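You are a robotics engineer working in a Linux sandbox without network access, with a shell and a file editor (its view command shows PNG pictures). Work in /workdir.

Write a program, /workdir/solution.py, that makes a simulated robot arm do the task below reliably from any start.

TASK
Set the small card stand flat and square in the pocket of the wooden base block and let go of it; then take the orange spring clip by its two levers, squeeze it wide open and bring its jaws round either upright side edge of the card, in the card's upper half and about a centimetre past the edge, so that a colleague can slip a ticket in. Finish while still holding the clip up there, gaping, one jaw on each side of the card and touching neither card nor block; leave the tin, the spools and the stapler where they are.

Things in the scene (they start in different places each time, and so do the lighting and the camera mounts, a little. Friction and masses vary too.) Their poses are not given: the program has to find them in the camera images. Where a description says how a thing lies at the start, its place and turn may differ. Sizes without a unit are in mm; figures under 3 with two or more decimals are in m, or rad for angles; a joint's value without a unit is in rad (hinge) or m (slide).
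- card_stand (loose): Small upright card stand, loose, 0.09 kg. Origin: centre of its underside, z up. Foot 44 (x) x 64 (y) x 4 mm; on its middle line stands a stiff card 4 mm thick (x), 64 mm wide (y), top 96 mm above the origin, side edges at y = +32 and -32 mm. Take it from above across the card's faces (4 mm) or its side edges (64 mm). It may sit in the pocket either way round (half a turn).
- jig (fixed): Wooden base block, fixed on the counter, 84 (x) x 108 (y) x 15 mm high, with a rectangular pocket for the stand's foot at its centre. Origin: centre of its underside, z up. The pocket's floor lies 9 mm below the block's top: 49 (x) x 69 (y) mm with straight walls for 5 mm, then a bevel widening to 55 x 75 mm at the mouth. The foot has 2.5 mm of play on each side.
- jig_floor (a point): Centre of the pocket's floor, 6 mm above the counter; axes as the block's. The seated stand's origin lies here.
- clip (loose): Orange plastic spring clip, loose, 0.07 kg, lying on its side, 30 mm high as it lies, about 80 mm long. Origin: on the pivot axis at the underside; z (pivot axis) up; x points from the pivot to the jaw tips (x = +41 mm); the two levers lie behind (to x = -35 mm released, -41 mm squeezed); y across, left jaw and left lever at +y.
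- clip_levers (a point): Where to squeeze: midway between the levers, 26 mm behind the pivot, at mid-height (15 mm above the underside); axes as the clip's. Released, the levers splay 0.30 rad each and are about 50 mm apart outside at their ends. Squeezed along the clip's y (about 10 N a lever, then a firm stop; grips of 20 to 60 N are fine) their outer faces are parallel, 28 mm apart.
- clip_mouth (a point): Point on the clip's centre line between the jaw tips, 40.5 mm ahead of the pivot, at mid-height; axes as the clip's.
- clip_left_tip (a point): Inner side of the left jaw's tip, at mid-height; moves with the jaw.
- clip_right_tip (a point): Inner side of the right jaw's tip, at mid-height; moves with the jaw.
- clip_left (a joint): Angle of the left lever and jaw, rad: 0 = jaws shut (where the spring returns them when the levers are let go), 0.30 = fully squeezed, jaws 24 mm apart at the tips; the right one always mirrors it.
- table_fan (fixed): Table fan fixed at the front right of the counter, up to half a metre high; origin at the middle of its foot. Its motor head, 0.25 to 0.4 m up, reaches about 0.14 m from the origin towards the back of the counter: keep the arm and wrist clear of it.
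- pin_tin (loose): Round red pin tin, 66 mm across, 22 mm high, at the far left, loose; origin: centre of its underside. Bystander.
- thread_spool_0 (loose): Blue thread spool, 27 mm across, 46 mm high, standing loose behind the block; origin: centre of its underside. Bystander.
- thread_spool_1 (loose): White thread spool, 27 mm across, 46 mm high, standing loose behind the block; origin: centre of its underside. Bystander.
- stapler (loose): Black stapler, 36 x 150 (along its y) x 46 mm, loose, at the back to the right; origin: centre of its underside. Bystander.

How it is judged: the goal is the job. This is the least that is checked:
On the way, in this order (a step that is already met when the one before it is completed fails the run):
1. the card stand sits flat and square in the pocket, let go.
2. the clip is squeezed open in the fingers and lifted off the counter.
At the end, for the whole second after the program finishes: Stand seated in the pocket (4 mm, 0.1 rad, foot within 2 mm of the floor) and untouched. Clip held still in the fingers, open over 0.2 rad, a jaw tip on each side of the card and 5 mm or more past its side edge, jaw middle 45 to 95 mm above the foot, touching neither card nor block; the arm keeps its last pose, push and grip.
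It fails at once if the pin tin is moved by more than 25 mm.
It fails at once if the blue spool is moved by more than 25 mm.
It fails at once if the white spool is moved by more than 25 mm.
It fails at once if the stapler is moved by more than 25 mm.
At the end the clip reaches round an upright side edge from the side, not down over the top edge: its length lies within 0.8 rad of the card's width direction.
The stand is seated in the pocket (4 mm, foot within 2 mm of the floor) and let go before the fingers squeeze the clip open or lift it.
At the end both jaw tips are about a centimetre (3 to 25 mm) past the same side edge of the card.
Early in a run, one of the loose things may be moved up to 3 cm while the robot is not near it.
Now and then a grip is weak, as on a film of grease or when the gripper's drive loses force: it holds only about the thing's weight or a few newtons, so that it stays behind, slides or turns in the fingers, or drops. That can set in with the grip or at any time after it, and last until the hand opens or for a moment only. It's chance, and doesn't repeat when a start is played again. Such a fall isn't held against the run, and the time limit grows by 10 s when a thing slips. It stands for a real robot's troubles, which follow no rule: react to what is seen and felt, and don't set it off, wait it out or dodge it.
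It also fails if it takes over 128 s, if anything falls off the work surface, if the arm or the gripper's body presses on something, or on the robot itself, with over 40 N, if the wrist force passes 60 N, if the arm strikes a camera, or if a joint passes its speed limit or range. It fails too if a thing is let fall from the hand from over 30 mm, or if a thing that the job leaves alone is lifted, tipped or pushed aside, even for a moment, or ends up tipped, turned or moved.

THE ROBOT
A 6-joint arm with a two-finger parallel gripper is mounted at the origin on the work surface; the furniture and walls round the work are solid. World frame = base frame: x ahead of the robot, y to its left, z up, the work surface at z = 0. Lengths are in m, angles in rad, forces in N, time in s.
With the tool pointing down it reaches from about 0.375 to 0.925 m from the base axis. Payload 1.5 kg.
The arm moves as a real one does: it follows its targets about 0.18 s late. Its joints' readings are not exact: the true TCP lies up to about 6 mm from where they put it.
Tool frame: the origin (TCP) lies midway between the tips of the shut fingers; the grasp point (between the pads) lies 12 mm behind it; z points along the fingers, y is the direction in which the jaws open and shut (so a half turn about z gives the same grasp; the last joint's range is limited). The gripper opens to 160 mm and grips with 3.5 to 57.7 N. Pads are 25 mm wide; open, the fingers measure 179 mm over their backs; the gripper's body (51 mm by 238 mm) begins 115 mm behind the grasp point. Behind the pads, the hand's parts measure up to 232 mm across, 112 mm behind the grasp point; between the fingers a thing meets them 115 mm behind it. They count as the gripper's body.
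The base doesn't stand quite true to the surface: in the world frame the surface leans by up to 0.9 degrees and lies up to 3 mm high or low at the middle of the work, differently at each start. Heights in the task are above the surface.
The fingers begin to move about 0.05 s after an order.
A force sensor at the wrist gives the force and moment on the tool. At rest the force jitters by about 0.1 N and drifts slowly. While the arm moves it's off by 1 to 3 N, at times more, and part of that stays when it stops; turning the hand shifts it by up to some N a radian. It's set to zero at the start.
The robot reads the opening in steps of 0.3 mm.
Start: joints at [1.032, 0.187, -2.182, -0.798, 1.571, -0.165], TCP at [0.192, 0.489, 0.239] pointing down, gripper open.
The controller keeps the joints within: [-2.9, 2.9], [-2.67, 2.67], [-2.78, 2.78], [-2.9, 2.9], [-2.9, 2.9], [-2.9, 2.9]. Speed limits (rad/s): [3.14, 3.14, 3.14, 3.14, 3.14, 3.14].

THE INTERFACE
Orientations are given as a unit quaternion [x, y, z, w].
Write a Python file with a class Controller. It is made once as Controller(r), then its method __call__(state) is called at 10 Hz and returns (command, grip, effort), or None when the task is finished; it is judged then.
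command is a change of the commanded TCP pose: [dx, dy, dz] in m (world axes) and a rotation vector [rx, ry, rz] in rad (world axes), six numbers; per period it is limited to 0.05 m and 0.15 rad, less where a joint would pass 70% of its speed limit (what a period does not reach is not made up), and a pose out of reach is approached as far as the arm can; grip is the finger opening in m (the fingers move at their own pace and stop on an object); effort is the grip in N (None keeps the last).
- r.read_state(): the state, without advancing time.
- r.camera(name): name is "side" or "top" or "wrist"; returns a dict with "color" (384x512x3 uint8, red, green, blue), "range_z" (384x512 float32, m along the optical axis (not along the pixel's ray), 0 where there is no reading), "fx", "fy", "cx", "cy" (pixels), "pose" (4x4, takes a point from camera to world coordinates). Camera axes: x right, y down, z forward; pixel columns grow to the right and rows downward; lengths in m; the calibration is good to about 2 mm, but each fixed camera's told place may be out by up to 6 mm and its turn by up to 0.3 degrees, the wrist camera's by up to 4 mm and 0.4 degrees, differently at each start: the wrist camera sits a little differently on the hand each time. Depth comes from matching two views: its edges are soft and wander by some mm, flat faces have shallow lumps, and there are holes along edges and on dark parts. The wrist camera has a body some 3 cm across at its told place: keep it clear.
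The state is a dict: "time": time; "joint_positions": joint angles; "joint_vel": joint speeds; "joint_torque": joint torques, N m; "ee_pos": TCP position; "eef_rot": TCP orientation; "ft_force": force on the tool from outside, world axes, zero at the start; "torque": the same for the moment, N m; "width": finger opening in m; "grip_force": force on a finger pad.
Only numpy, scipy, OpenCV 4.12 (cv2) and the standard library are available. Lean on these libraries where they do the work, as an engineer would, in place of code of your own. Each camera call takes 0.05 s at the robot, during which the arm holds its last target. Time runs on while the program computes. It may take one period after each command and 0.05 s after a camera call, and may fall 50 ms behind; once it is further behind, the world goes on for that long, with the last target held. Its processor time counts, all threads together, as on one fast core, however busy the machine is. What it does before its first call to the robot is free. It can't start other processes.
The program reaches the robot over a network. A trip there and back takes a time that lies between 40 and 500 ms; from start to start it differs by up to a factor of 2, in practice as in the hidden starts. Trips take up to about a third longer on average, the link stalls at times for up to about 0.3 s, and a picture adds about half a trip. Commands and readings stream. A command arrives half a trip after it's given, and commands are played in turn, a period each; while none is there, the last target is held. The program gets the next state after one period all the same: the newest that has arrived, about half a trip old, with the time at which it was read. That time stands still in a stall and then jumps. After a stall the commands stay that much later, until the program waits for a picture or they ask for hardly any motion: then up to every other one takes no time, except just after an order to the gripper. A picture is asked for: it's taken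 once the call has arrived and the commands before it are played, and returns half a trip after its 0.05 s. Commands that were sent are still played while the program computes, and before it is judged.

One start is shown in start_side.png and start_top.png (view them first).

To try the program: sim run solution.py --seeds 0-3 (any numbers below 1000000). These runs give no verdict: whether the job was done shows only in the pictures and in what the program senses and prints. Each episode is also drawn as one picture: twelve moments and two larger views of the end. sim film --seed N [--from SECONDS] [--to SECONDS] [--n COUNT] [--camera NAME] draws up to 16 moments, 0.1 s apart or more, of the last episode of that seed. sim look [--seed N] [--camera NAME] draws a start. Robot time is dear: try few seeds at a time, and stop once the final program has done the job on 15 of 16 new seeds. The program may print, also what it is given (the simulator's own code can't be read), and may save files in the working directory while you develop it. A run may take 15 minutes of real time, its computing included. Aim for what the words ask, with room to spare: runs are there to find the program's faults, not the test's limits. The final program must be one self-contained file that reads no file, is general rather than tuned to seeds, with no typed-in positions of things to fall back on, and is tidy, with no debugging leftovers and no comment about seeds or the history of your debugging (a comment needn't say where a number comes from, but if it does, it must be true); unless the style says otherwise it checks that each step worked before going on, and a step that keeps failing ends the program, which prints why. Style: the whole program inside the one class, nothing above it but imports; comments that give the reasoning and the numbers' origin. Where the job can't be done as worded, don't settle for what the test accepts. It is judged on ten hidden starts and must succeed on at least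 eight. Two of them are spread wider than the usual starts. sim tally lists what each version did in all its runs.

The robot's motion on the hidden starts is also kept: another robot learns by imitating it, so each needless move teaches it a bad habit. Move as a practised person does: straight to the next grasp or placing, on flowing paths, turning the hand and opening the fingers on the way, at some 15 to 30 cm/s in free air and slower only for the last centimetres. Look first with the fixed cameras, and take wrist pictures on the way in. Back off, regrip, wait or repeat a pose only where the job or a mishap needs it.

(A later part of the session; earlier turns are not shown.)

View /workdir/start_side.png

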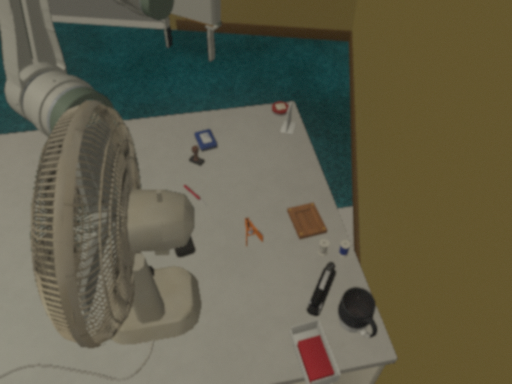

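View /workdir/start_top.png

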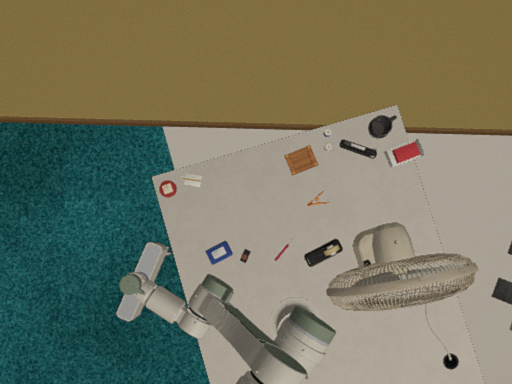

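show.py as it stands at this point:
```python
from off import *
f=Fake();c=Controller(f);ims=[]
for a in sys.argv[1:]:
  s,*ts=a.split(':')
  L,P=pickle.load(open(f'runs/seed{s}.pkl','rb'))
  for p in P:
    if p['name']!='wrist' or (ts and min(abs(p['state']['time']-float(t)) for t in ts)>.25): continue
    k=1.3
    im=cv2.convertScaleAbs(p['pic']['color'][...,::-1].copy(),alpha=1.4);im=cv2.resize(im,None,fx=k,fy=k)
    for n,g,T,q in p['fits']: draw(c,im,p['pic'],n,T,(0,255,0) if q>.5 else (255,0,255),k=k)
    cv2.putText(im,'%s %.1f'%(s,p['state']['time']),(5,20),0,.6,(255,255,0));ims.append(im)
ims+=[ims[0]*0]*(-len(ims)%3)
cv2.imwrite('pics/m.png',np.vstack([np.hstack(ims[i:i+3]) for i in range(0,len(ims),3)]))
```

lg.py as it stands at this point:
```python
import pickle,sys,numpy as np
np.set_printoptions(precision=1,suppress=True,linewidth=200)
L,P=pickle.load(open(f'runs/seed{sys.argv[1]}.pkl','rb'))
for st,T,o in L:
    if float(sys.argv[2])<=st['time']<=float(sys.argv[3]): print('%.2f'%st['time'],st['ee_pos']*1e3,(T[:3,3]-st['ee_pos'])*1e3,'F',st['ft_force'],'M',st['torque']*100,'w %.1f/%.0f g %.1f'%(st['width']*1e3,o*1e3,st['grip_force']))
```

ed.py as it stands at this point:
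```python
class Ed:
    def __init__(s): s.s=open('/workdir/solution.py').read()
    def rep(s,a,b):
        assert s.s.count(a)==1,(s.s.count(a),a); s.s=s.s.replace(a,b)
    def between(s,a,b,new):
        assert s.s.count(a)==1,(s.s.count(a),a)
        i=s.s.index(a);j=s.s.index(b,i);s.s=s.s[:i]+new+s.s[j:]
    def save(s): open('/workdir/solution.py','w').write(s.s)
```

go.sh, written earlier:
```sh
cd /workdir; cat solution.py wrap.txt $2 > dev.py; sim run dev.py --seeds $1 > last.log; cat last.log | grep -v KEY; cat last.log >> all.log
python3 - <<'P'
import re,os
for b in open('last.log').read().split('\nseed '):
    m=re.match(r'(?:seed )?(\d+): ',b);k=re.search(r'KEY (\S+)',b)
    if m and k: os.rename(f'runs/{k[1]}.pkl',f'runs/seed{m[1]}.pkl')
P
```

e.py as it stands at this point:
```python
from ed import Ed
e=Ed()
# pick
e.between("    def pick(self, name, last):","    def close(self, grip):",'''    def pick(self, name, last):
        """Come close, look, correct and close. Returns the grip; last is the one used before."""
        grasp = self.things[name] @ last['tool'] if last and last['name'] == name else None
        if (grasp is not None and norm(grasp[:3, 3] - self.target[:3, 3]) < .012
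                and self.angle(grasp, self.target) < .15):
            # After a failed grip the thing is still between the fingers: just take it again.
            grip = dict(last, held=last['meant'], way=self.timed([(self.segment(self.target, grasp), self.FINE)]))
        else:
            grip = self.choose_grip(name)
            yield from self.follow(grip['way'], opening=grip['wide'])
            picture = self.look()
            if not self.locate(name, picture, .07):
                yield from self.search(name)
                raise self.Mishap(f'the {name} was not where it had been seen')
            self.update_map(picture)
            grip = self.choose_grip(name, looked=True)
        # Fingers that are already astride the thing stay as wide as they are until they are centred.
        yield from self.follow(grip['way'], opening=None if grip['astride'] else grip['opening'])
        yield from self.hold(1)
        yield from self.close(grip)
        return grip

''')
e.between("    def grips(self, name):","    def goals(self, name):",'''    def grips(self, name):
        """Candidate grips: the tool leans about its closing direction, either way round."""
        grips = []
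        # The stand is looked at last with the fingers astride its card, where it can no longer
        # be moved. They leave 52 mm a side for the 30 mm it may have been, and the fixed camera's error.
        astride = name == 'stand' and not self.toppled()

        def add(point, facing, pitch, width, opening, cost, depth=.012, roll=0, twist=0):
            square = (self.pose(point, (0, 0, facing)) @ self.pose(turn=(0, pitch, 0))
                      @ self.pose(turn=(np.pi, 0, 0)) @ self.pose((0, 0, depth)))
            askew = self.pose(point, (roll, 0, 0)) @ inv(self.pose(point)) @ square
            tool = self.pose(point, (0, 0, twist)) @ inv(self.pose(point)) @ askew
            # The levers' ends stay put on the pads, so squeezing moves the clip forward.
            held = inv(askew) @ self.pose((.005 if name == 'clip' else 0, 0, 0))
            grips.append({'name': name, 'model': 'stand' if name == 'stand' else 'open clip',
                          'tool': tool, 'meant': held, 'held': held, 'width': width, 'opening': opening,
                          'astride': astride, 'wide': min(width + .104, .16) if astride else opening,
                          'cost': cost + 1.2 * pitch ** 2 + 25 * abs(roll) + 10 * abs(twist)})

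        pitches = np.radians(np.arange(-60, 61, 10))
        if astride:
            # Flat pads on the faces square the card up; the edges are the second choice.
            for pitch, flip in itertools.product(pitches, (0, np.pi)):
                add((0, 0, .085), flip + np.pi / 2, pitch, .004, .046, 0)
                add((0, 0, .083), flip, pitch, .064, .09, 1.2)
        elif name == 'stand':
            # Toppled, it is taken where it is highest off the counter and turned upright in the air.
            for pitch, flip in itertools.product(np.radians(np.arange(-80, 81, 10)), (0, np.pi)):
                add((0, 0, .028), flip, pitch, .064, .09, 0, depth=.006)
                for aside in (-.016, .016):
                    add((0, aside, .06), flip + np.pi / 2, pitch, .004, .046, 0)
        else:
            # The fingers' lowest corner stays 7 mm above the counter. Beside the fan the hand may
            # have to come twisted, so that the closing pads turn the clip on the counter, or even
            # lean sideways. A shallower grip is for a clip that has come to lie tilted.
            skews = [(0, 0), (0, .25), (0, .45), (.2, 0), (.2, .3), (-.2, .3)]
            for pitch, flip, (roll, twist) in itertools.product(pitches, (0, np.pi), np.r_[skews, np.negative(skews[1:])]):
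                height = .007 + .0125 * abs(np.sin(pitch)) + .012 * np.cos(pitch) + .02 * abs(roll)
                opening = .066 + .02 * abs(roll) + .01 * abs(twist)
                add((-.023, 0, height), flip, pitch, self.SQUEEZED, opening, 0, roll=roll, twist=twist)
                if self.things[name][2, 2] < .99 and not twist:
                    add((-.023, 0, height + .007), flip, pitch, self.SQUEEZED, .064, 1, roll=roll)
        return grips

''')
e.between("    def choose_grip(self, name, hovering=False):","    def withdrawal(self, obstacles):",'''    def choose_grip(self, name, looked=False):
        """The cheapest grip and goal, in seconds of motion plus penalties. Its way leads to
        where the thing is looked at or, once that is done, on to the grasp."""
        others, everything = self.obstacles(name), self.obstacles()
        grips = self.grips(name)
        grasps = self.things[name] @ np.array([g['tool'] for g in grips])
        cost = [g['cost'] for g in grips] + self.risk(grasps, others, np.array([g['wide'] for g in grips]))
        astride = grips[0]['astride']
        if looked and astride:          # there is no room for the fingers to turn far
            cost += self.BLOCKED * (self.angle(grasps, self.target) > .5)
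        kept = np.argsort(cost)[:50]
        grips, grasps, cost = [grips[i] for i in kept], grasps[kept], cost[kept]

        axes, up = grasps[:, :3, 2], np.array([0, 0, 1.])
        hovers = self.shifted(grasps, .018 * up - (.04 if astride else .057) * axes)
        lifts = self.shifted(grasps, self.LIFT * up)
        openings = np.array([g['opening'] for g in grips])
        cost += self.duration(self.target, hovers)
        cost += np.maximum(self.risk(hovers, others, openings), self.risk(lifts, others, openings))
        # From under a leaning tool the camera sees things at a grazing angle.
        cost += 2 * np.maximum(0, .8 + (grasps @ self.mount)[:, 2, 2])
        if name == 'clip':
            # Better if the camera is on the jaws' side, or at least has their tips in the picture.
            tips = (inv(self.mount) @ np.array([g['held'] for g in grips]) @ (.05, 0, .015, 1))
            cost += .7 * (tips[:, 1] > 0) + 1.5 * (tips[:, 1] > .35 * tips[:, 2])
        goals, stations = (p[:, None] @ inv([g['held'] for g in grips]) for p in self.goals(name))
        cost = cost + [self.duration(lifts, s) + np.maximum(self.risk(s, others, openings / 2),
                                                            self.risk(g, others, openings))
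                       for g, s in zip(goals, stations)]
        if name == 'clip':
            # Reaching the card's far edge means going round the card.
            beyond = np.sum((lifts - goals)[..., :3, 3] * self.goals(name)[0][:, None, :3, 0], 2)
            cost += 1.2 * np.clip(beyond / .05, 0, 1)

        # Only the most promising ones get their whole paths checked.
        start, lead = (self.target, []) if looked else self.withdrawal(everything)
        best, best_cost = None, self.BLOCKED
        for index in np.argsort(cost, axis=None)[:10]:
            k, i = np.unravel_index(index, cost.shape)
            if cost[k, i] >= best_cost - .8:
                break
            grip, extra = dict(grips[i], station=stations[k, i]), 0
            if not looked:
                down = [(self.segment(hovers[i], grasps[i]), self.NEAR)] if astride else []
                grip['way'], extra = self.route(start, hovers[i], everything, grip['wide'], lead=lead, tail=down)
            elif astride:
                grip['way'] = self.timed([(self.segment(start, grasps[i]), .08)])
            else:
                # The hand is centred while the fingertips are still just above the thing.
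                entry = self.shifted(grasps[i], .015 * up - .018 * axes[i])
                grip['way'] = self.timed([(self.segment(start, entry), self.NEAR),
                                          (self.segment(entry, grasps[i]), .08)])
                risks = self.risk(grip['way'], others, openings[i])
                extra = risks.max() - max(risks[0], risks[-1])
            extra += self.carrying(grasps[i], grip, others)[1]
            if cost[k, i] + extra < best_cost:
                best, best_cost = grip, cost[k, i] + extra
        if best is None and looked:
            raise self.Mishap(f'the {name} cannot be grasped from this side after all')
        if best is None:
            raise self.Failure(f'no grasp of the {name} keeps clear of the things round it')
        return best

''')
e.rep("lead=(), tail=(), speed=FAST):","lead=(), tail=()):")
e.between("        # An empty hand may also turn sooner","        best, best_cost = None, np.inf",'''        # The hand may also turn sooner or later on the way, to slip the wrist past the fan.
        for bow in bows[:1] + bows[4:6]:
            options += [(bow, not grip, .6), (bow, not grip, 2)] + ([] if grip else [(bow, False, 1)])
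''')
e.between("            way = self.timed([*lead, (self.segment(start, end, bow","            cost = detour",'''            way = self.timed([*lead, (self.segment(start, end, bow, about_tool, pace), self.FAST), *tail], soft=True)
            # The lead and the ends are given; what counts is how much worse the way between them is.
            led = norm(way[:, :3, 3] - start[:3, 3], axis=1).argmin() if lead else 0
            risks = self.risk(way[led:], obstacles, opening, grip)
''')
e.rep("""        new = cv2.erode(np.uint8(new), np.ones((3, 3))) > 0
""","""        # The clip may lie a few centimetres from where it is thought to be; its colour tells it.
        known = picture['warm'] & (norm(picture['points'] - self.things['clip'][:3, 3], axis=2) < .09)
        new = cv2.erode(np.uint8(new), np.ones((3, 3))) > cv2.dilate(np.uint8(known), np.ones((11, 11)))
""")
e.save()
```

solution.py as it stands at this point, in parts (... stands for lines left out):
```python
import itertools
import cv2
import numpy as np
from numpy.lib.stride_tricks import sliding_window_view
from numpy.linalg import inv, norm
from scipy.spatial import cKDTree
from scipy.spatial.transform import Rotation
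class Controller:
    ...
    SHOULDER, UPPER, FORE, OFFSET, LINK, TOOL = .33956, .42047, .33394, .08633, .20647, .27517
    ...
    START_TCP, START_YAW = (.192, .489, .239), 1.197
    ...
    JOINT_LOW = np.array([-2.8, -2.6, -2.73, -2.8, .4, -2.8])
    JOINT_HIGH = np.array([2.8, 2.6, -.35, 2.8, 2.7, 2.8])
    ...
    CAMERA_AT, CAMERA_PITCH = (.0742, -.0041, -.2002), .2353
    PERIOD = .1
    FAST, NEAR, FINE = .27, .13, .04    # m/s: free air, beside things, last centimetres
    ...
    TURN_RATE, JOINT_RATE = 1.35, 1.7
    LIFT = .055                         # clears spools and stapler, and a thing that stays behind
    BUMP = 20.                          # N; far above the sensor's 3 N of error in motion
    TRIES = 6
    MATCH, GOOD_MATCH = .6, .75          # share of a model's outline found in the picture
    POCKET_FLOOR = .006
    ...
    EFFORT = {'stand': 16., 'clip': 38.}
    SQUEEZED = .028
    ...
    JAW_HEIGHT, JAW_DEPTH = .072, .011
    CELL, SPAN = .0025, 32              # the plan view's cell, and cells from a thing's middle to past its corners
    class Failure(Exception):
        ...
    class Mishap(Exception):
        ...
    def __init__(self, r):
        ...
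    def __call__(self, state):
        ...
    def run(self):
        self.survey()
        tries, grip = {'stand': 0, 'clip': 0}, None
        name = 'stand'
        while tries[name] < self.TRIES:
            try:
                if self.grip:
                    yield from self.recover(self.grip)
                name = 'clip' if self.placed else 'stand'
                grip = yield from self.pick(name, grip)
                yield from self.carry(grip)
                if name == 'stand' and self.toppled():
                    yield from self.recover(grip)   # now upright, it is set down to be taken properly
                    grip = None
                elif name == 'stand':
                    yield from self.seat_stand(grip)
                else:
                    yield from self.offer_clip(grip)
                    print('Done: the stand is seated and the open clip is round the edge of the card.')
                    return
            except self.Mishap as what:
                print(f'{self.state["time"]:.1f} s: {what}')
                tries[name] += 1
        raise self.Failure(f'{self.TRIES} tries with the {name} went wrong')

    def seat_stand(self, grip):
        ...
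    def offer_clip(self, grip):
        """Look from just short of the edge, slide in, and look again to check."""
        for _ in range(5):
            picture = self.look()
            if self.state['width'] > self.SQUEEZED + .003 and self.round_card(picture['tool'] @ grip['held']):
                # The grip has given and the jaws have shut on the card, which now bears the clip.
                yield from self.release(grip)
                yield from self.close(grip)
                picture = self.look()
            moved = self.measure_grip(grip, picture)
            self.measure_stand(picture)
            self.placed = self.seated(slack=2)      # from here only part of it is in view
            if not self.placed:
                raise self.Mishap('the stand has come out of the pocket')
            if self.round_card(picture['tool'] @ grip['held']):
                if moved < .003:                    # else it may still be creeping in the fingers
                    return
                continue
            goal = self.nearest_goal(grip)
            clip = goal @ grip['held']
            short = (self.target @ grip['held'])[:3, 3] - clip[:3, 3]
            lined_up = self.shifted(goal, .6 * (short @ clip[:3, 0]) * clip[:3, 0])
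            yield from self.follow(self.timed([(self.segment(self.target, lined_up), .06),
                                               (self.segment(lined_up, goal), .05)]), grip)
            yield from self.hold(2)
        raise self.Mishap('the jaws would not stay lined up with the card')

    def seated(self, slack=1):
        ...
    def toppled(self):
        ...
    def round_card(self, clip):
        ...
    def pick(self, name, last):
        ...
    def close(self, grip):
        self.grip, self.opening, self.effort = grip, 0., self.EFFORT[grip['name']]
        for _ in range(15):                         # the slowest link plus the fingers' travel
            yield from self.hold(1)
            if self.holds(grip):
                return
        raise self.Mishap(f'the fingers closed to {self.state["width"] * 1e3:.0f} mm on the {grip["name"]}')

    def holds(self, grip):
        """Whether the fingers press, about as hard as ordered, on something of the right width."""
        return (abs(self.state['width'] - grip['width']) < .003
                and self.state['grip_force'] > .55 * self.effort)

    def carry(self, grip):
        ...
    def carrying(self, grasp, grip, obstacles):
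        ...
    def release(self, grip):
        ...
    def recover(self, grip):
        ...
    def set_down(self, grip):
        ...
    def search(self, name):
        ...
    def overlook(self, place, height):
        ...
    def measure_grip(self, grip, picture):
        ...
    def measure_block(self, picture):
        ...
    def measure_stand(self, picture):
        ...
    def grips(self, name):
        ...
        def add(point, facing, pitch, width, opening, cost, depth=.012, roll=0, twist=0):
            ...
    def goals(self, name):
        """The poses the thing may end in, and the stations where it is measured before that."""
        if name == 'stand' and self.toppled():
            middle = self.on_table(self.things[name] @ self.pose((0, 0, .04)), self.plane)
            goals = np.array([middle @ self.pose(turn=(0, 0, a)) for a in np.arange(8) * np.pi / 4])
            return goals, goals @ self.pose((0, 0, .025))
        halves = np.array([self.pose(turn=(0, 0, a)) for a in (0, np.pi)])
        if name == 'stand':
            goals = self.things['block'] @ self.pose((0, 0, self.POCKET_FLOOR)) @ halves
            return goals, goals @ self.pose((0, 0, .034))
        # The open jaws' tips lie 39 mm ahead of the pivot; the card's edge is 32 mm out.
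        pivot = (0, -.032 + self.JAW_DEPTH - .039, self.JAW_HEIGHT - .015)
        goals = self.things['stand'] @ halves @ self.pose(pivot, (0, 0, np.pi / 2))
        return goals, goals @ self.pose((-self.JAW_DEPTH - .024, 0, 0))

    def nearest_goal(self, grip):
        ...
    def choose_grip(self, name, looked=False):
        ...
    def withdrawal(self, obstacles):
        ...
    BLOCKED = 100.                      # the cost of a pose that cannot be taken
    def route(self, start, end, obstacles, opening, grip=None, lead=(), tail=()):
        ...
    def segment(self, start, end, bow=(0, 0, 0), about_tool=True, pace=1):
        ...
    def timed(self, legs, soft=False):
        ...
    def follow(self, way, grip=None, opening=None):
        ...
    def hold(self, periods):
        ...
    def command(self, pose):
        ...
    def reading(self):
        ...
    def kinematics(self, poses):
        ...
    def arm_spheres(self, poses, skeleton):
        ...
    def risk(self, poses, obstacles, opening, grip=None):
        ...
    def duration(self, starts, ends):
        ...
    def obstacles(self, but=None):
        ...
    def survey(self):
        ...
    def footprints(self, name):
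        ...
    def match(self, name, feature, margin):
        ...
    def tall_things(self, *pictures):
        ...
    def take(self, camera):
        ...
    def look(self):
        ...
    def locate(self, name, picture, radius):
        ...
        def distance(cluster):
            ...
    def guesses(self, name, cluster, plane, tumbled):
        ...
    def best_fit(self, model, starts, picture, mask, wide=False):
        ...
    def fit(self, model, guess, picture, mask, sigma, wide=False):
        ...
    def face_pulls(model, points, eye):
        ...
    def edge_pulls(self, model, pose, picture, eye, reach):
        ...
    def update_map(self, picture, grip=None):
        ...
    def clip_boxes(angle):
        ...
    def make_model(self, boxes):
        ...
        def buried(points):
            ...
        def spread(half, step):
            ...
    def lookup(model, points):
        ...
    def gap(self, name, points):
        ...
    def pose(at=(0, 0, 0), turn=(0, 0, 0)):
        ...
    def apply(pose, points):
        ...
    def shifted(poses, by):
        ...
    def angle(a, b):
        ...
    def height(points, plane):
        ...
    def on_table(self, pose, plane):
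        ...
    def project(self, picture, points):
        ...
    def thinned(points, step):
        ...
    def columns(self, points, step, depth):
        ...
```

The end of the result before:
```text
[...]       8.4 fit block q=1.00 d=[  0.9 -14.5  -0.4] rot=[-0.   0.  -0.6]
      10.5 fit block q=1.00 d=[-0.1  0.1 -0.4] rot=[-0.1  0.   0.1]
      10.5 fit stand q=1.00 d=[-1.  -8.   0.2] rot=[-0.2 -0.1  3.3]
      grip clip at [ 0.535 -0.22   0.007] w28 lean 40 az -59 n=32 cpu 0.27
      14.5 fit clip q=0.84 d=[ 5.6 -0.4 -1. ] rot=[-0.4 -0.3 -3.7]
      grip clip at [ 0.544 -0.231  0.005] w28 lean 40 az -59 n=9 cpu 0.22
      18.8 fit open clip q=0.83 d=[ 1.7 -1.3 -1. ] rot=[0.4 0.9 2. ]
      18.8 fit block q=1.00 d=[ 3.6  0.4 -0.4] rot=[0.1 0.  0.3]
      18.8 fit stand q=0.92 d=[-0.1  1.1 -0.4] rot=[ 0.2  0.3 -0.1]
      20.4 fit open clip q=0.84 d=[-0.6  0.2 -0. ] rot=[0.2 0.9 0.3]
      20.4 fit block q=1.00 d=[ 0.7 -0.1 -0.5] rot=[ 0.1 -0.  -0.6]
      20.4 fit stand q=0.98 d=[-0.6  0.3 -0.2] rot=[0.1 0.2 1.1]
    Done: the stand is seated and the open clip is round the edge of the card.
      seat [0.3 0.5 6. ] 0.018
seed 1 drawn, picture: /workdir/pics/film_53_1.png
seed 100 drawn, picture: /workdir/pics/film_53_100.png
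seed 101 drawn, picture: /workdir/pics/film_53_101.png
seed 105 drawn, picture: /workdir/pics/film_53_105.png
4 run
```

```bash
cd /workdir && python3 show.py 105:14.5:19.1:25.7:27.6:33.9:35.7; python3 lg.py 105 15.5 17.4 | cut -c1-170;  python3 lg.py 105 29 31 | cut -c1-170; python3 lg.py 105 35 38 | cut -c1-170
```

View /workdir/pics/m.png

View /workdir/pics/film_53_105.png

```text
15.54 [ 469.8 -314.7   70.7] [-32.2  -5.  -43.3] F [ 1.3 -1.3  0.2] M [-52.4 -82.2  -0.2] w 73.0/73 g 0.0
15.64 [ 462.3 -318.1   65.2] [-25.3  -1.2 -39.4] F [ 1.1 -1.1 -1.2] M [-48.2 -78.    1.2] w 73.0/73 g 0.0
15.73 [ 455.3 -320.7   59.8] [-18.2   1.3 -34. ] F [-1.  -1.  -0.5] M [-43.9 -72.3   3.8] w 73.0/73 g 0.0
15.84 [ 448.7 -322.4   53.2] [-11.6   3.  -27.4] F [-0.6 -2.  -0.2] M [-40.4 -70.1   1.8] w 73.0/0 g 0.0
15.93 [ 445.1 -322.6   47.3] [ -8.    3.2 -21.4] F [ 0.7 -0.8 -1.1] M [-41.3 -71.4   2.4] w 73.0/0 g 0.0
16.04 [ 442.5 -322.3   40.6] [ -5.4   3.  -14.8] F [ 0.9 -1.3 -0.3] M [-40.2 -72.9   2.6] w 73.0/0 g 0.0
16.14 [ 440.3 -321.5   34.1] [-3.3  2.2 -8.3] F [ 0.8 -1.  -0.5] M [-40.9 -73.2   2.1] w 73.0/0 g 0.0
16.23 [ 438.  -320.1   29.3] [-1.   0.8 -3.5] F [-0.1 -1.  -0.9] M [-44.2 -75.2   1.6] w 73.0/0 g 0.0
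16.33 [ 436.9 -319.5   26.3] [ 0.1  0.2 -0.5] F [ 0.6 -0.8 -1.2] M [-39.2 -73.6   2.1] w 73.0/0 g 0.0
16.44 [ 437.3 -320.    25.9] [-0.2  0.7 -0.1] F [ 0.9 -1.1 -0.3] M [-42.2 -74.1   2.7] w 59.0/0 g 0.0
16.54 [ 436.8 -321.1   26.3] [ 0.2  1.7 -0.5] F [-0.2 -1.4  6.1] M [-23.6  44.8  24.7] w 39.7/0 g 14.6
16.63 [ 437.6 -321.8   26.7] [-0.5  2.4 -0.9] F [ 1.2 -1.6 11.1] M [ 28.6 106.1   5.8] w 32.6/0 g 33.8
16.74 [ 437.5 -321.7   26.7] [-0.5  2.4 -0.9] F [ 1.2 -1.6 10.8] M [21.6 94.   9.4] w 32.6/0 g 33.7
16.83 [ 437.5 -321.8   26.7] [-0.5  2.4 -0.9] F [ 1.3 -1.5 10.5] M [14.7 93.1 13.1] w 32.6/0 g 33.7
16.93 [ 437.5 -321.7   26.7] [-0.5  2.4 -0.9] F [ 1.3 -1.7 10.7] M [20.2 92.8  9.1] w 32.6/0 g 33.7
17.03 [ 437.5 -321.8   26.7] [-0.5  2.4 -0.9] F [ 0.9 -1.6 10.7] M [15.4 93.7 13.1] w 32.6/0 g 33.7
17.12 [ 437.5 -321.8   26.7] [-0.5  2.4 -0.9] F [ 1.1 -1.9 10.6] M [18.7 93.1  9.5] w 32.6/0 g 33.7
17.24 [ 437.6 -321.8   26.8] [-0.5  2.4 -0.9] F [ 1.2 -2.  10.7] M [17.4 93.4 10.6] w 32.6/0 g 33.7
17.33 [ 437.5 -321.8   26.8] [-0.5  2.4 -0.9] F [ 1.3 -1.9 10.6] M [17.2 92.  13. ] w 32.6/73 g 33.7
29.07 [ 439.7 -323.7   44.2] [-10.1   4.6 -20.6] F [ 0.1 -0.9 -0.6] M [-48.7 -86.3  -0.4] w 70.5/0 g 0.0
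29.18 [ 436.8 -322.8   38.2] [ -7.3   3.8 -14.5] F [ 0.3 -2.  -0.3] M [-49.9 -84.5   0.9] w 70.5/0 g 0.0
29.27 [ 433.6 -321.4   31.6] [-4.   2.4 -8. ] F [ 0.7 -0.9 -0.5] M [-49.2 -84.4   2.2] w 70.5/0 g 0.0
29.36 [ 430.8 -319.8   26.9] [-1.3  0.8 -3.3] F [ 0.5 -0.6 -1.4] M [-47.8 -84.6   1.5] w 70.5/0 g 0.0
29.48 [ 429.6 -319.3   24. ] [-0.1  0.2 -0.4] F [ 0.6 -0.8 -1.1] M [-49.9 -86.5  -0.3] w 69.8/0 g 0.0
29.57 [ 429.8 -319.7   23.8] [-0.3  0.7 -0.2] F [ 0.5 -0.7 -0.1] M [-49.6 -86.3   0.8] w 56.5/0 g 0.0
29.67 [ 430.2 -319.9   23.9] [-0.7  0.9 -0.3] F [ 0.9 -0.9  0.1] M [-52.4 -89.4  -6.5] w 37.4/0 g 29.5
29.77 [ 429.3 -319.7   23.3] [0.2 0.6 1.7] F [ 0.7 -1.   1.1] M [-36.  -47.8   5.1] w 30.1/0 g 34.8
29.86 [ 429.4 -319.7   23.4] [0.1 0.7 5.9] F [ 1.3 -1.2  0.4] M [-46.9 -67.1   5.9] w 29.9/0 g 34.8
29.97 [ 429.5 -319.7   23.4] [ 0.   0.7 14.4] F [ 1.  -1.   0.3] M [-47.4 -71.1   5.7] w 29.9/0 g 34.8
30.07 [ 429.4 -319.7   23.3] [ 0.2  0.7 25.8] F [ 1.1 -1.   0.8] M [-44.4 -60.9   5.7] w 29.9/0 g 34.8
30.17 [ 429.4 -319.7   23.3] [ 1.4  2.1 38.2] F [ 1.1 -1.   1.1] M [-38.5 -55.4   6.5] w 29.9/0 g 34.8
30.27 [ 429.4 -319.7   23.3] [ 6.   7.  49.7] F [ 1.2 -1.3  1.6] M [-37.7 -47.1   7.2] w 29.9/0 g 34.8
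30.37 [ 429.4 -319.7   23.3] [15.6 17.4 59.9] F [ 1.3 -1.4  1.5] M [-40.4 -47.7   9. ] w 29.9/0 g 34.8
30.48 [ 428.6 -318.5   23.8] [30.2 31.6 68.2] F [ 0.8 -1.3 -2.2] M [ -58.  -102.1   -0.1] w 29.9/0 g 34.7
30.57 [ 427.8 -317.7   27.4] [46.9 49.3 72.5] F [ 0.5 -1.8 -1.9] M [ -59.8 -102.2    3.6] w 29.9/0 g 34.7
30.67 [ 428.  -317.9   35.6] [62.9 69.2 71.7] F [ 1.  -0.8 -2. ] M [ -58.9 -101.8    1. ] w 29.9/0 g 34.7
30.77 [ 428.8 -318.7   46.9] [77.6 90.1 67.6] F [-0.7 -1.7 -1.8] M [-57.6 -99.4  -0.6] w 29.9/0 g 34.7
30.87 [ 430.3 -318.8   59.3] [ 90.9 111.2  61.9] F [-0.2 -2.1 -2.6] M [-63.  -91.5   8.7] w 29.9/0 g 34.7
30.97 [ 435.  -314.3   70.8] [100.2 128.1  56.6] F [ 0.4 -1.8 -2.5] M [-61.6 -91.7  10.5] w 29.9/0 g 34.7
35.06 [506.  222.   82.8] [  1.2 -12.5   2.3] F [-1.7  0.3 -2.3] M [107.4  46.6  -3.1] w 29.9/0 g 34.7
```

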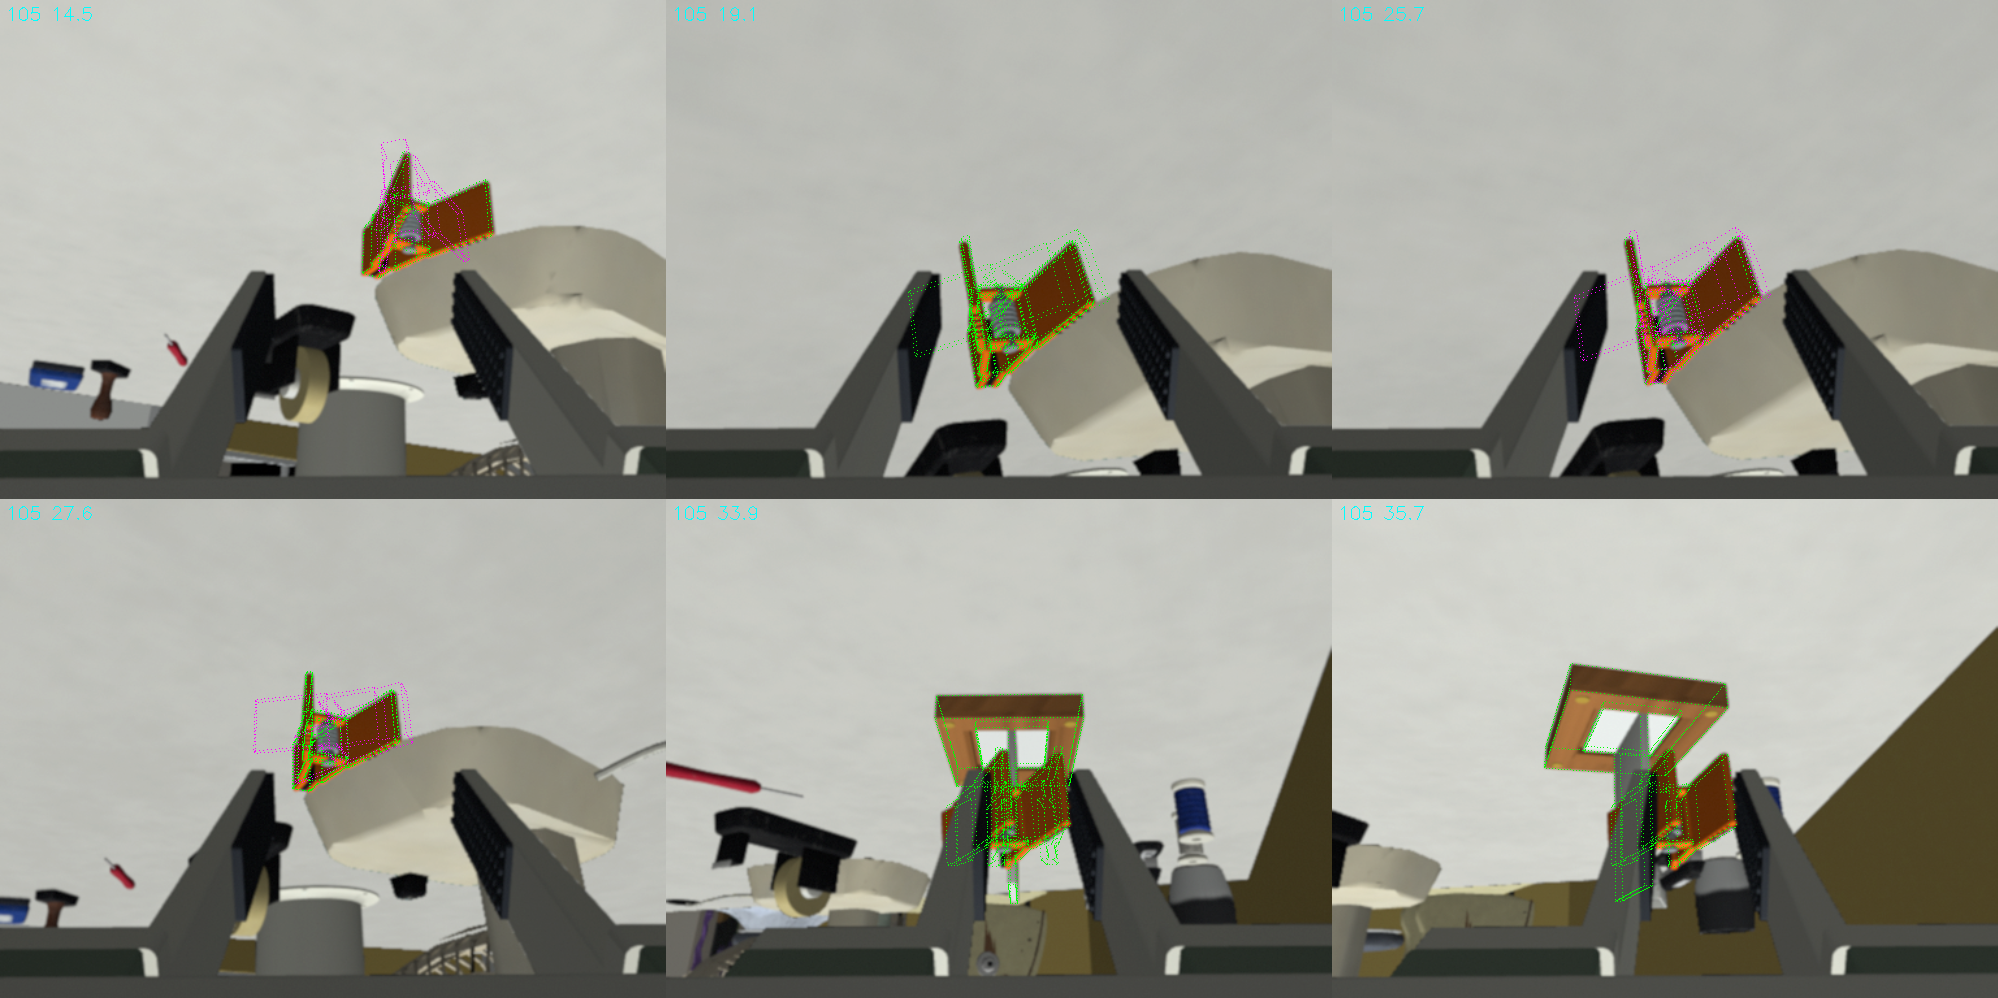

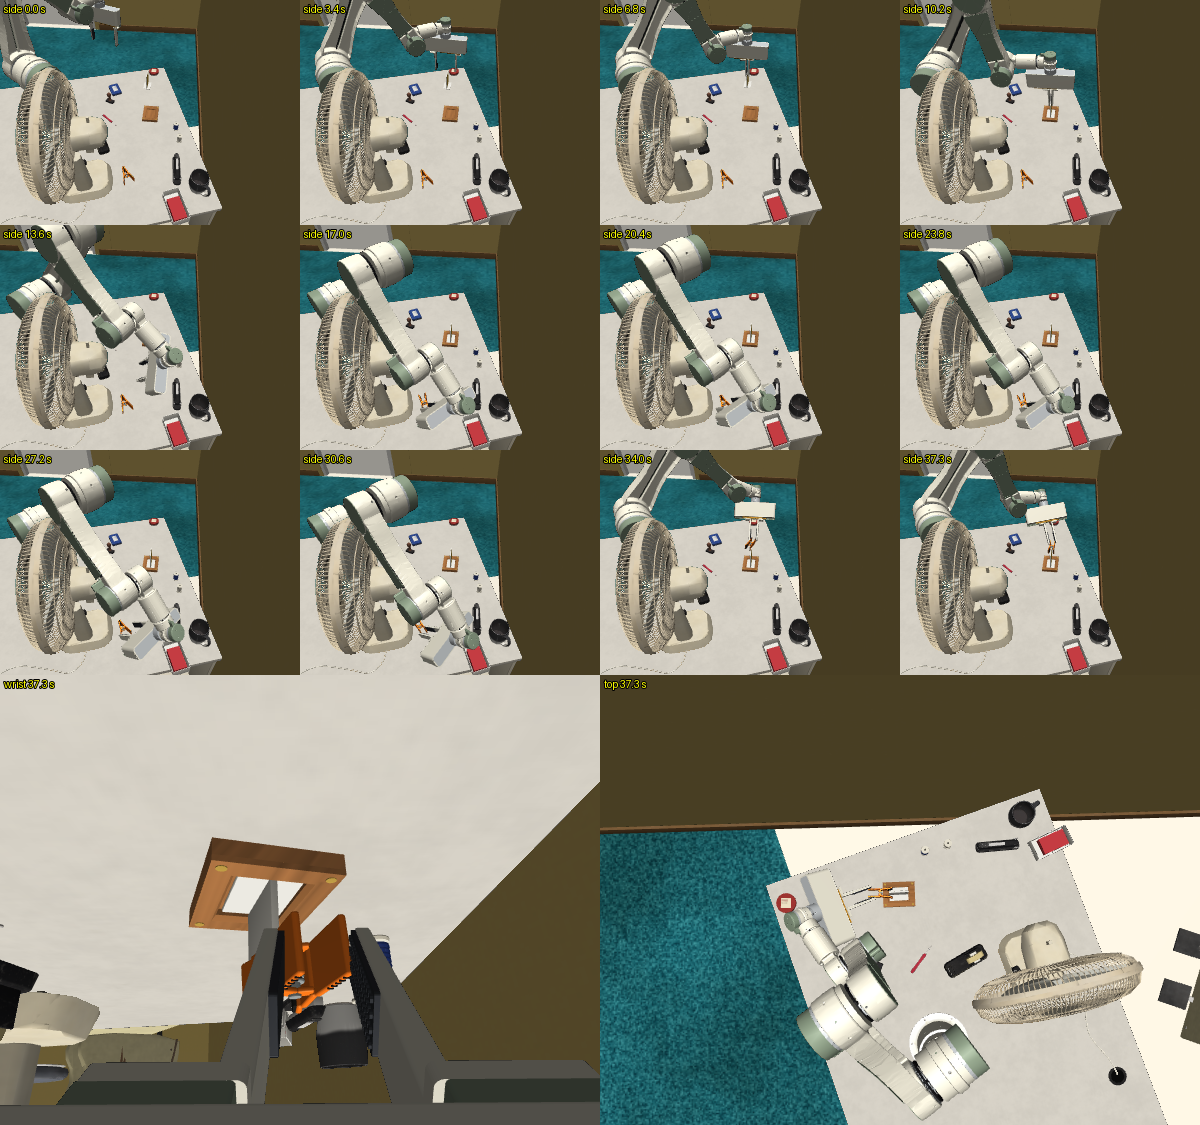

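```bash
cd /workdir && cat > e.py <<'E'
from ed import Ed
e=Ed()
e.between("        tries, grip = {'stand': 0","                if name == 'stand' and self.toppled():\n                    yield from self.recover",'''        tries, name = {'stand': 0, 'clip': 0}, 'stand'
        while tries[name] < self.TRIES:
            try:
                failed = self.grip
                if failed:
                    yield from self.recover(failed)
                name = 'clip' if self.placed else 'stand'
                grip = yield from self.pick(name, failed)
                yield from self.carry(grip)
''')
e.rep("""to be taken properly
                    grip = None
""","""to be taken properly
                    tries[name] += 1
""")
e.between("    def pick(self, name, last):","    def holds(self, grip):",'''    def pick(self, name, failed):
        """Come close, look, correct and close. Returns the grip."""
        grip = self.regrip(failed) if failed and failed['name'] == name else None
        if not grip:
            grip = self.choose_grip(name)
            yield from self.follow(grip['way'], opening=grip['wide'])
            picture = self.look()
            if not self.locate(name, picture, .07):
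                yield from self.search(name)
                raise self.Mishap(f'the {name} was not where it had been seen')
            self.update_map(picture)
            grip = self.choose_grip(name, looked=True)
        # Fingers that are already astride the thing stay as wide as they are until they are centred.
        yield from self.follow(grip['way'], opening=None if grip['astride'] else grip['opening'])
        yield from self.hold(1)
        yield from self.close(grip)
        return grip

    def regrip(self, grip):
        """The grip that failed, once more, if the thing has just been seen between or below the fingers."""
        grasp = self.things[grip['name']] @ grip['tool']
        aside, above = norm(self.target[:2, 3] - grasp[:2, 3]), self.target[2, 3] - grasp[2, 3]
        if self.angle(grasp, self.target) > .2 or aside > (.04 if above > .035 else .012):
            return None
        way = self.descent(grasp) if above > .035 else self.timed([(self.segment(self.target, grasp), .06)])
        if self.risk(way, self.obstacles(grip['name']), grip['opening']).max() > self.BLOCKED:
            return None
        return dict(grip, held=grip['meant'], way=way)

    def descent(self, grasp):
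        """The way down to a grasp. The hand is centred while its fingertips are still above the thing."""
        entry = self.shifted(grasp, (0, 0, .015) - .018 * grasp[:3, 2])
        return self.timed([(self.segment(self.target, entry), self.NEAR), (self.segment(entry, grasp), .08)])

    def close(self, grip):
        self.grip, self.opening, self.effort = grip, 0., self.EFFORT[grip['name']]
        stopped = 0
        for _ in range(25):                         # the slowest link, a stall and the fingers' travel
            yield from self.hold(1)
            if self.holds(grip):
                return
            stopped += self.state['grip_force'] > 1 or self.state['width'] < .002
            if stopped > 6:                         # longer than a stall, in which the state stands still
                break
        raise self.Mishap(f'the fingers closed to {self.state["width"] * 1e3:.0f} mm on the {grip["name"]},'
                          f' with {self.state["grip_force"]:.0f} N')

''')
e.between("                # The hand is centred while the fingertips are still just above","                risks = self.risk(grip['way'], others","                grip['way'] = self.descent(grasps[i])\n")
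e.between("            askew = self.pose(point, (roll","            grips.append(",'''            tool = (self.pose(point, (0, 0, twist)) @ self.pose(turn=(roll, 0, 0))
                    @ inv(self.pose(point)) @ square)
            # The levers' ends stay put on the pads, so squeezing moves the clip forward.
            held = inv(tool) @ self.pose((.005 if name == 'clip' else 0, 0, 0))
            width += .006 * np.hypot(roll, twist)   # askew, the levers keep the pads further apart
''')
e.rep("""Beside the fan the hand may
            # have to come twisted, so that the closing pads turn the clip on the counter, or even
            # lean sideways. A shallower grip is for a clip that has come to lie tilted.""","""Right beside the fan the
            # hand may have to come twisted or leaning sideways; the clip then opens all the same but
            # sits askew between the pads. A shallower grip is for a clip that has come to lie tilted.""")
e.rep("self.state['width'] > self.SQUEEZED + .003 and","self.state['width'] > grip['width'] + .003 and")
e.save()
E
python3 e.py; sed -i 's/tw %.2f/w+ %.2f/; s/c.angle(g\[.tool.\]@g\[.held.\],np.eye(4))/(g["width"]-.028)\/.006 if name=="clip" else 0/' off.py; python3 lg.py 101 3 7 | cut -c1-150; bash go.sh 105,103,110,111 | grep -v "fit block"
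```

```text
3.04 [332.  396.7 191.3] [ 156.5 -104.5  -57.2] F [-1.6 -0.3  0.3] M [-1.1  0.3  3. ] w 159.9/108 g 0.0
3.14 [353.3 382.3 183.7] [146.2 -97.4 -59.7] F [ 0.5  1.2 -0.7] M [ 1.  -3.3  0.8] w 153.1/108 g 0.0
3.24 [374.2 367.4 175.6] [130.4 -85.9 -63.3] F [-1.2 -0.4  1. ] M [-1.3  2.8 -0.8] w 134.8/108 g 0.0
3.34 [396.  353.2 168.4] [110.1 -72.6 -68.7] F [-0.8 -1.3 -0.1] M [-1.5  0.3 -1. ] w 115.0/108 g 0.0
3.44 [417.5 339.  160.9] [ 88.6 -58.4 -72.8] F [ 0.6 -0.4 -0.7] M [ 0.7 -1.4  1. ] w 108.9/108 g 0.0
3.53 [437.3 325.8 154. ] [ 69.  -45.3 -74.5] F [ 0.3 -1.   1.1] M [0.4 0.6 2.2] w 108.2/108 g 0.0
3.64 [460.  310.8 145.8] [ 46.3 -30.3 -70.7] F [-0.1 -0.3  0.3] M [-4.3 -1.3  0.5] w 107.9/108 g 0.0
3.74 [478.5 298.5 137.7] [ 27.8 -18.  -63.9] F [-0.3  0.1  1.4] M [-4.3 -4.7  2.7] w 107.9/108 g 0.0
3.84 [492.5 289.1 128.2] [ 14.5  -9.2 -53.8] F [ 1.2 -1.1  0.6] M [-4.9 -6.2  1.4] w 107.9/108 g 0.0
5.05 [506.3 280.   73.4] [ 2.3 -1.3  2.5] F [-0.1  0.   0.1] M [-0.1  2.4  2.7] w 107.9/108 g 0.0
5.15 [506.2 280.   73.3] [ 3.1 -1.9  3.3] F [-0.1  0.1  0.1] M [ 1.6  0.  -0.1] w 107.9/108 g 0.0
5.24 [506.1 280.2  73.3] [ 3.2 -2.1  3.3] F [-0.3 -0.1  0. ] M [1.7 1.8 0.7] w 107.9/108 g 0.0
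5.34 [506.1 280.2  73.3] [ 3.2 -2.1  3.3] F [-0.  -0.   0.3] M [0.3 1.9 0. ] w 107.9/0 g 0.0
5.44 [506.  280.2  73.3] [ 3.2 -2.1  3.3] F [-0.4  0.1  0.1] M [0.9 1.6 1.4] w 107.9/0 g 0.0
5.55 [506.  280.3  73.3] [ 3.3 -2.1  3.3] F [ 0.1 -0.6 -0.2] M [ 1.3  1.1 -0.5] w 107.9/0 g 0.0
5.65 [506.2 280.3  73.5] [ 3.1 -2.1  3.1] F [-0.  -0.1  0.1] M [ 0.6  2.  -0.4] w 107.9/0 g 0.0
5.75 [506.7 279.6  74. ] [ 2.6 -1.5  2.6] F [-0.1  0.7 -0.4] M [-0.5  2.7  2.2] w 107.9/0 g 0.0
5.85 [508.  278.7  75.2] [ 1.2 -0.6  1.4] F [ 0.   0.1 -0. ] M [-1.   1.1  2.9] w 107.9/0 g 0.0
5.95 [508.6 278.3  75.8] [ 0.7 -0.2  0.8] F [-1.1 -0.1  0.3] M [-1.9  3.5  2.5] w 99.9/0 g 0.0
6.05 [508.7 278.   75.9] [0.5 0.1 0.7] F [-0.8  0.2  0.2] M [-0.3  0.8  4.1] w 81.1/0 g 0.0
6.15 [508.9 278.   76. ] [0.4 0.2 0.6] F [-0.6 -0.1  0.4] M [-0.7  2.7  4.1] w 61.0/0 g 0.0
6.25 [508.9 277.9  76. ] [0.4 0.2 0.6] F [-0.6  0.2  0.2] M [-0.9  2.   1.2] w 40.7/0 g 0.0
6.35 [508.9 277.9  76.1] [0.3 0.2 0.5] F [-0.5  0.1 -0.1] M [-0.5  2.8  1.9] w 20.3/0 g 0.0
6.45 [508.9 277.9  76.1] [0.3 0.3 2. ] F [-0.1 -0.4 -0.3] M [-2.   7.8  1.2] w 5.0/0 g 16.0
6.55 [509.  277.9  76.1] [0.3 0.3 6.3] F [-0.7  0.1 -0.1] M [1.8 0.5 3. ] w 5.0/0 g 16.0
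6.65 [508.9 277.8  76. ] [ 0.3  0.3 15. ] F [-0.3  0.1 -0. ] M [1.2 0.6 0.6] w 5.0/0 g 16.0
6.74 [508.9 277.8  76.1] [ 0.4  0.3 26.4] F [-0.3 -0.1 -0.1] M [0.5 0.  1.8] w 5.0/0 g 16.0
6.84 [509.  277.8  76. ] [ 0.6 -2.  38.3] F [-0.2 -0.   0. ] M [-0.4  0.3  2.8] w 5.0/0 g 16.0
6.94 [508.9 277.8  76.1] [ 1.5 -9.4 47.7] F [-0.6 -0.  -0.2] M [-0.2  0.2  1.3] w 5.0/0 g 16.0
seed 105: ran (22.72 s, 1.25 s of it while the program computed)
  peaks (forces smoothed over 0.04 s; joint_speed as a share of its limit): {'wrist_N': 11.09, 'joint_speed': 0.34}
  printed:
      grip stand at [ 0.46   0.375 -0.   ] w4 lean 0 az 7 n=20 cpu 0.18
      4.3 fit stand q=0.98 d=[ 0.1 11.8 -0.9] rot=[-1.3  0.  -1.9]
      grip stand at [0.462 0.366 0.008] w4 lean 0 az -100 n=4 cpu 0.13
      8.7 fit stand q=0.80 d=[-2.8 -0.9  1.5] rot=[ 0.  -0.2 -0. ]
      11.0 fit stand q=0.98 d=[1.3 3.1 0.2] rot=[ 0.4 -0.   1.3]
      grip clip at [ 0.438 -0.27   0.009] w31 lean 50 az -34 n=26 cpu 0.20
      14.5 fit clip q=0.70 d=[ 1.   1.9 -0.7] rot=[ 1.4  1.5 -1.9]
      14.5 fit clip q=0.68 d=[-4.   1.9 -0.7] rot=[ 1.2  1.4 -1.9]
      14.5 fit clip q=0.68 d=[ 5.9  1.9 -0.8] rot=[ 1.4  1.2 -2. ]
      14.5 fit clip q=0.40 d=[ 0.7 -4.4 -1.6] rot=[-0.7  1.1 -0.6]
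      grip clip at [ 0.432 -0.304  0.007] w30 lean 41 az -27 n=10 cpu 0.23
      19.5 fit open clip q=0.65 d=[ 3.3  3.1 -0.3] rot=[-0.4  1.  -2.4]
      19.5 fit open clip q=0.84 d=[ 3.2 -0.6 -0. ] rot=[-4.3  1.3 -8.4]
      19.5 fit stand q=0.90 d=[-1.3  0.9  0. ] rot=[-0.2  0.1 -0.1]
      21.2 fit open clip q=0.93 d=[0.2 0.  0.2] rot=[ 0.3  0.5 -0.2]
      21.2 fit stand q=0.81 d=[-0.2  0.4  0.2] rot=[-0.1  0.3  0.1]
    Done: the stand is seated and the open clip is round the edge of the card.
      seat [ 2.7 -1.4  7. ] -0.013
seed 103: ran (25.82 s, 1.1 s of it while the program computed)
  peaks (forces smoothed over 0.04 s; joint_speed as a share of its limit): {'wrist_N': 12.83, 'joint_speed': 0.52}
  printed:
      grip stand at [ 0.592 -0.24  -0.005] w64 lean 30 az 53 n=40 cpu 0.14
      6.3 fit stand q=1.00 d=[-3.3 -2.7 -0. ] rot=[ 0.3  0.3 -5.4]
      grip stand at [ 0.591 -0.254  0.002] w64 lean 30 az 52 n=4 cpu 0.11
      10.9 fit stand q=0.91 d=[1.3 2.  0.8] rot=[-0.1 -0.2 -0. ]
      13.2 fit stand q=0.78 d=[ 0.9 -0.5 -0.6] rot=[-0.  -0.2 -2. ]
      grip clip at [0.552 0.255 0.001] w28 lean 30 az -46 n=25 cpu 0.18
      16.7 fit clip q=0.96 d=[ 5.7  1.1 -0.9] rot=[-0.3 -1.  -0. ]
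      grip clip at [0.568 0.258 0.003] w28 lean 30 az -46 n=9 cpu 0.20
      22.5 fit open clip q=0.89 d=[ 1.3  1.  -0.5] rot=[-0.5  0.2 -1.4]
      22.5 fit stand q=0.84 d=[-1.  -0.6 -0.6] rot=[-0.2  0.3  1. ]
      24.3 fit open clip q=0.92 d=[-0.1 -0.  -0.2] rot=[-0.   0.2 -0.1]
      24.3 fit stand q=0.96 d=[-0.   2.7 -0. ] rot=[ 0.4 -0.  -1. ]
    Done: the stand is seated and the open clip is round the edge of the card.
      seat [-0.3  0.5  6.1] 0.001
seed 110: ran (23.85 s, 0.86 s of it while the program computed)
  peaks (forces smoothed over 0.04 s; joint_speed as a share of its limit): {'wrist_N': 6.42, 'joint_speed': 0.22}
  printed:
      grip stand at [ 0.578 -0.175 -0.   ] w4 lean 10 az 75 n=38 cpu 0.16
      5.9 fit stand q=0.89 d=[-1.5 11.5 -1.2] rot=[-0.4  0.2  2.9]
      grip stand at [ 0.591 -0.175  0.009] w4 lean 10 az 77 n=4 cpu 0.12
      10.5 fit stand q=1.00 d=[-0.4 -0.9  0.7] rot=[-0.   0.1  0.4]
      12.7 fit stand q=0.90 d=[1.8 2.5 1.8] rot=[ 0.2 -0.1 -1.2]
      grip clip at [0.425 0.332 0.008] w28 lean 10 az 123 n=16 cpu 0.54
      15.4 fit clip q=0.98 d=[-4.2 -1.2 -0.7] rot=[ 0.7  1.2 -2.8]
      grip clip at [0.428 0.312 0.008] w28 lean 10 az 128 n=10 cpu 0.30
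      20.5 fit open clip q=0.97 d=[ 0.9  0.1 -1.2] rot=[0.  0.7 0.2]
      20.5 fit stand q=1.00 d=[0.1 1.  0.1] rot=[-0.2  0.2  0. ]
      22.3 fit open clip q=0.98 d=[ 0.   0.  -0.1] rot=[ 0.1  0.4 -0. ]
      22.3 fit stand q=1.00 d=[-0.3 -0.1  0.1] rot=[-0.   0.1 -0.1]
    Done: the stand is seated and the open clip is round the edge of the card.
      seat [-0.1 -0.2  7.3] -0.017
seed 111: ran (23.92 s, 0.78 s of it while the program computed)
  peaks (forces smoothed over 0.04 s; joint_speed as a share of its limit): {'wrist_N': 6.12, 'joint_speed': 0.44}
  printed:
      grip stand at [ 0.475 -0.3    0.004] w4 lean 40 az -11 n=40 cpu 0.14
      6.1 fit stand q=1.00 d=[ -1.1 -14.   -0.6] rot=[ 0.5  0.  -0.5]
      grip stand at [ 0.483 -0.296  0.009] w4 lean 39 az -11 n=4 cpu 0.10
      10.9 fit stand q=1.00 d=[0.2 0.7 0.8] rot=[ 1.   0.8 -0.3]
      13.1 fit stand q=0.93 d=[-1.5  4.4  6. ] rot=[-0.2 -0.2  7.9]
      grip clip at [0.455 0.345 0.006] w28 lean 30 az 60 n=24 cpu 0.21
      16.2 fit clip q=0.95 d=[ 4.4 -0.2 -0.7] rot=[ 1.3 -0.7  0.4]
      grip clip at [0.486 0.346 0.006] w28 lean 30 az 57 n=10 cpu 0.19
      20.7 fit open clip q=0.92 d=[ 0.9  0.4 -0.4] rot=[ 0.2 -0.  -0.5]
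      20.7 fit stand q=0.82 d=[ 0.7  1.2 -0.6] rot=[ 0.1 -0.1  1.2]
      22.4 fit open clip q=0.90 d=[ 0.3  0.  -0.1] rot=[-0.   0.1 -0.1]
      22.4 fit stand q=1.00 d=[-0.3 -2.4  0.1] rot=[-0.2 -0.1 -1.2]
    Done: the stand is seated and the open clip is round the edge of the card.
      seat [-0.4  0.5  5.9] 0.021
seed 103 drawn, picture: /workdir/pics/film_57_103.png
seed 105 drawn, picture: /workdir/pics/film_57_105.png
seed 110 drawn, picture: /workdir/pics/film_57_110.png
seed 111 drawn, picture: /workdir/pics/film_57_111.png
4 run
```

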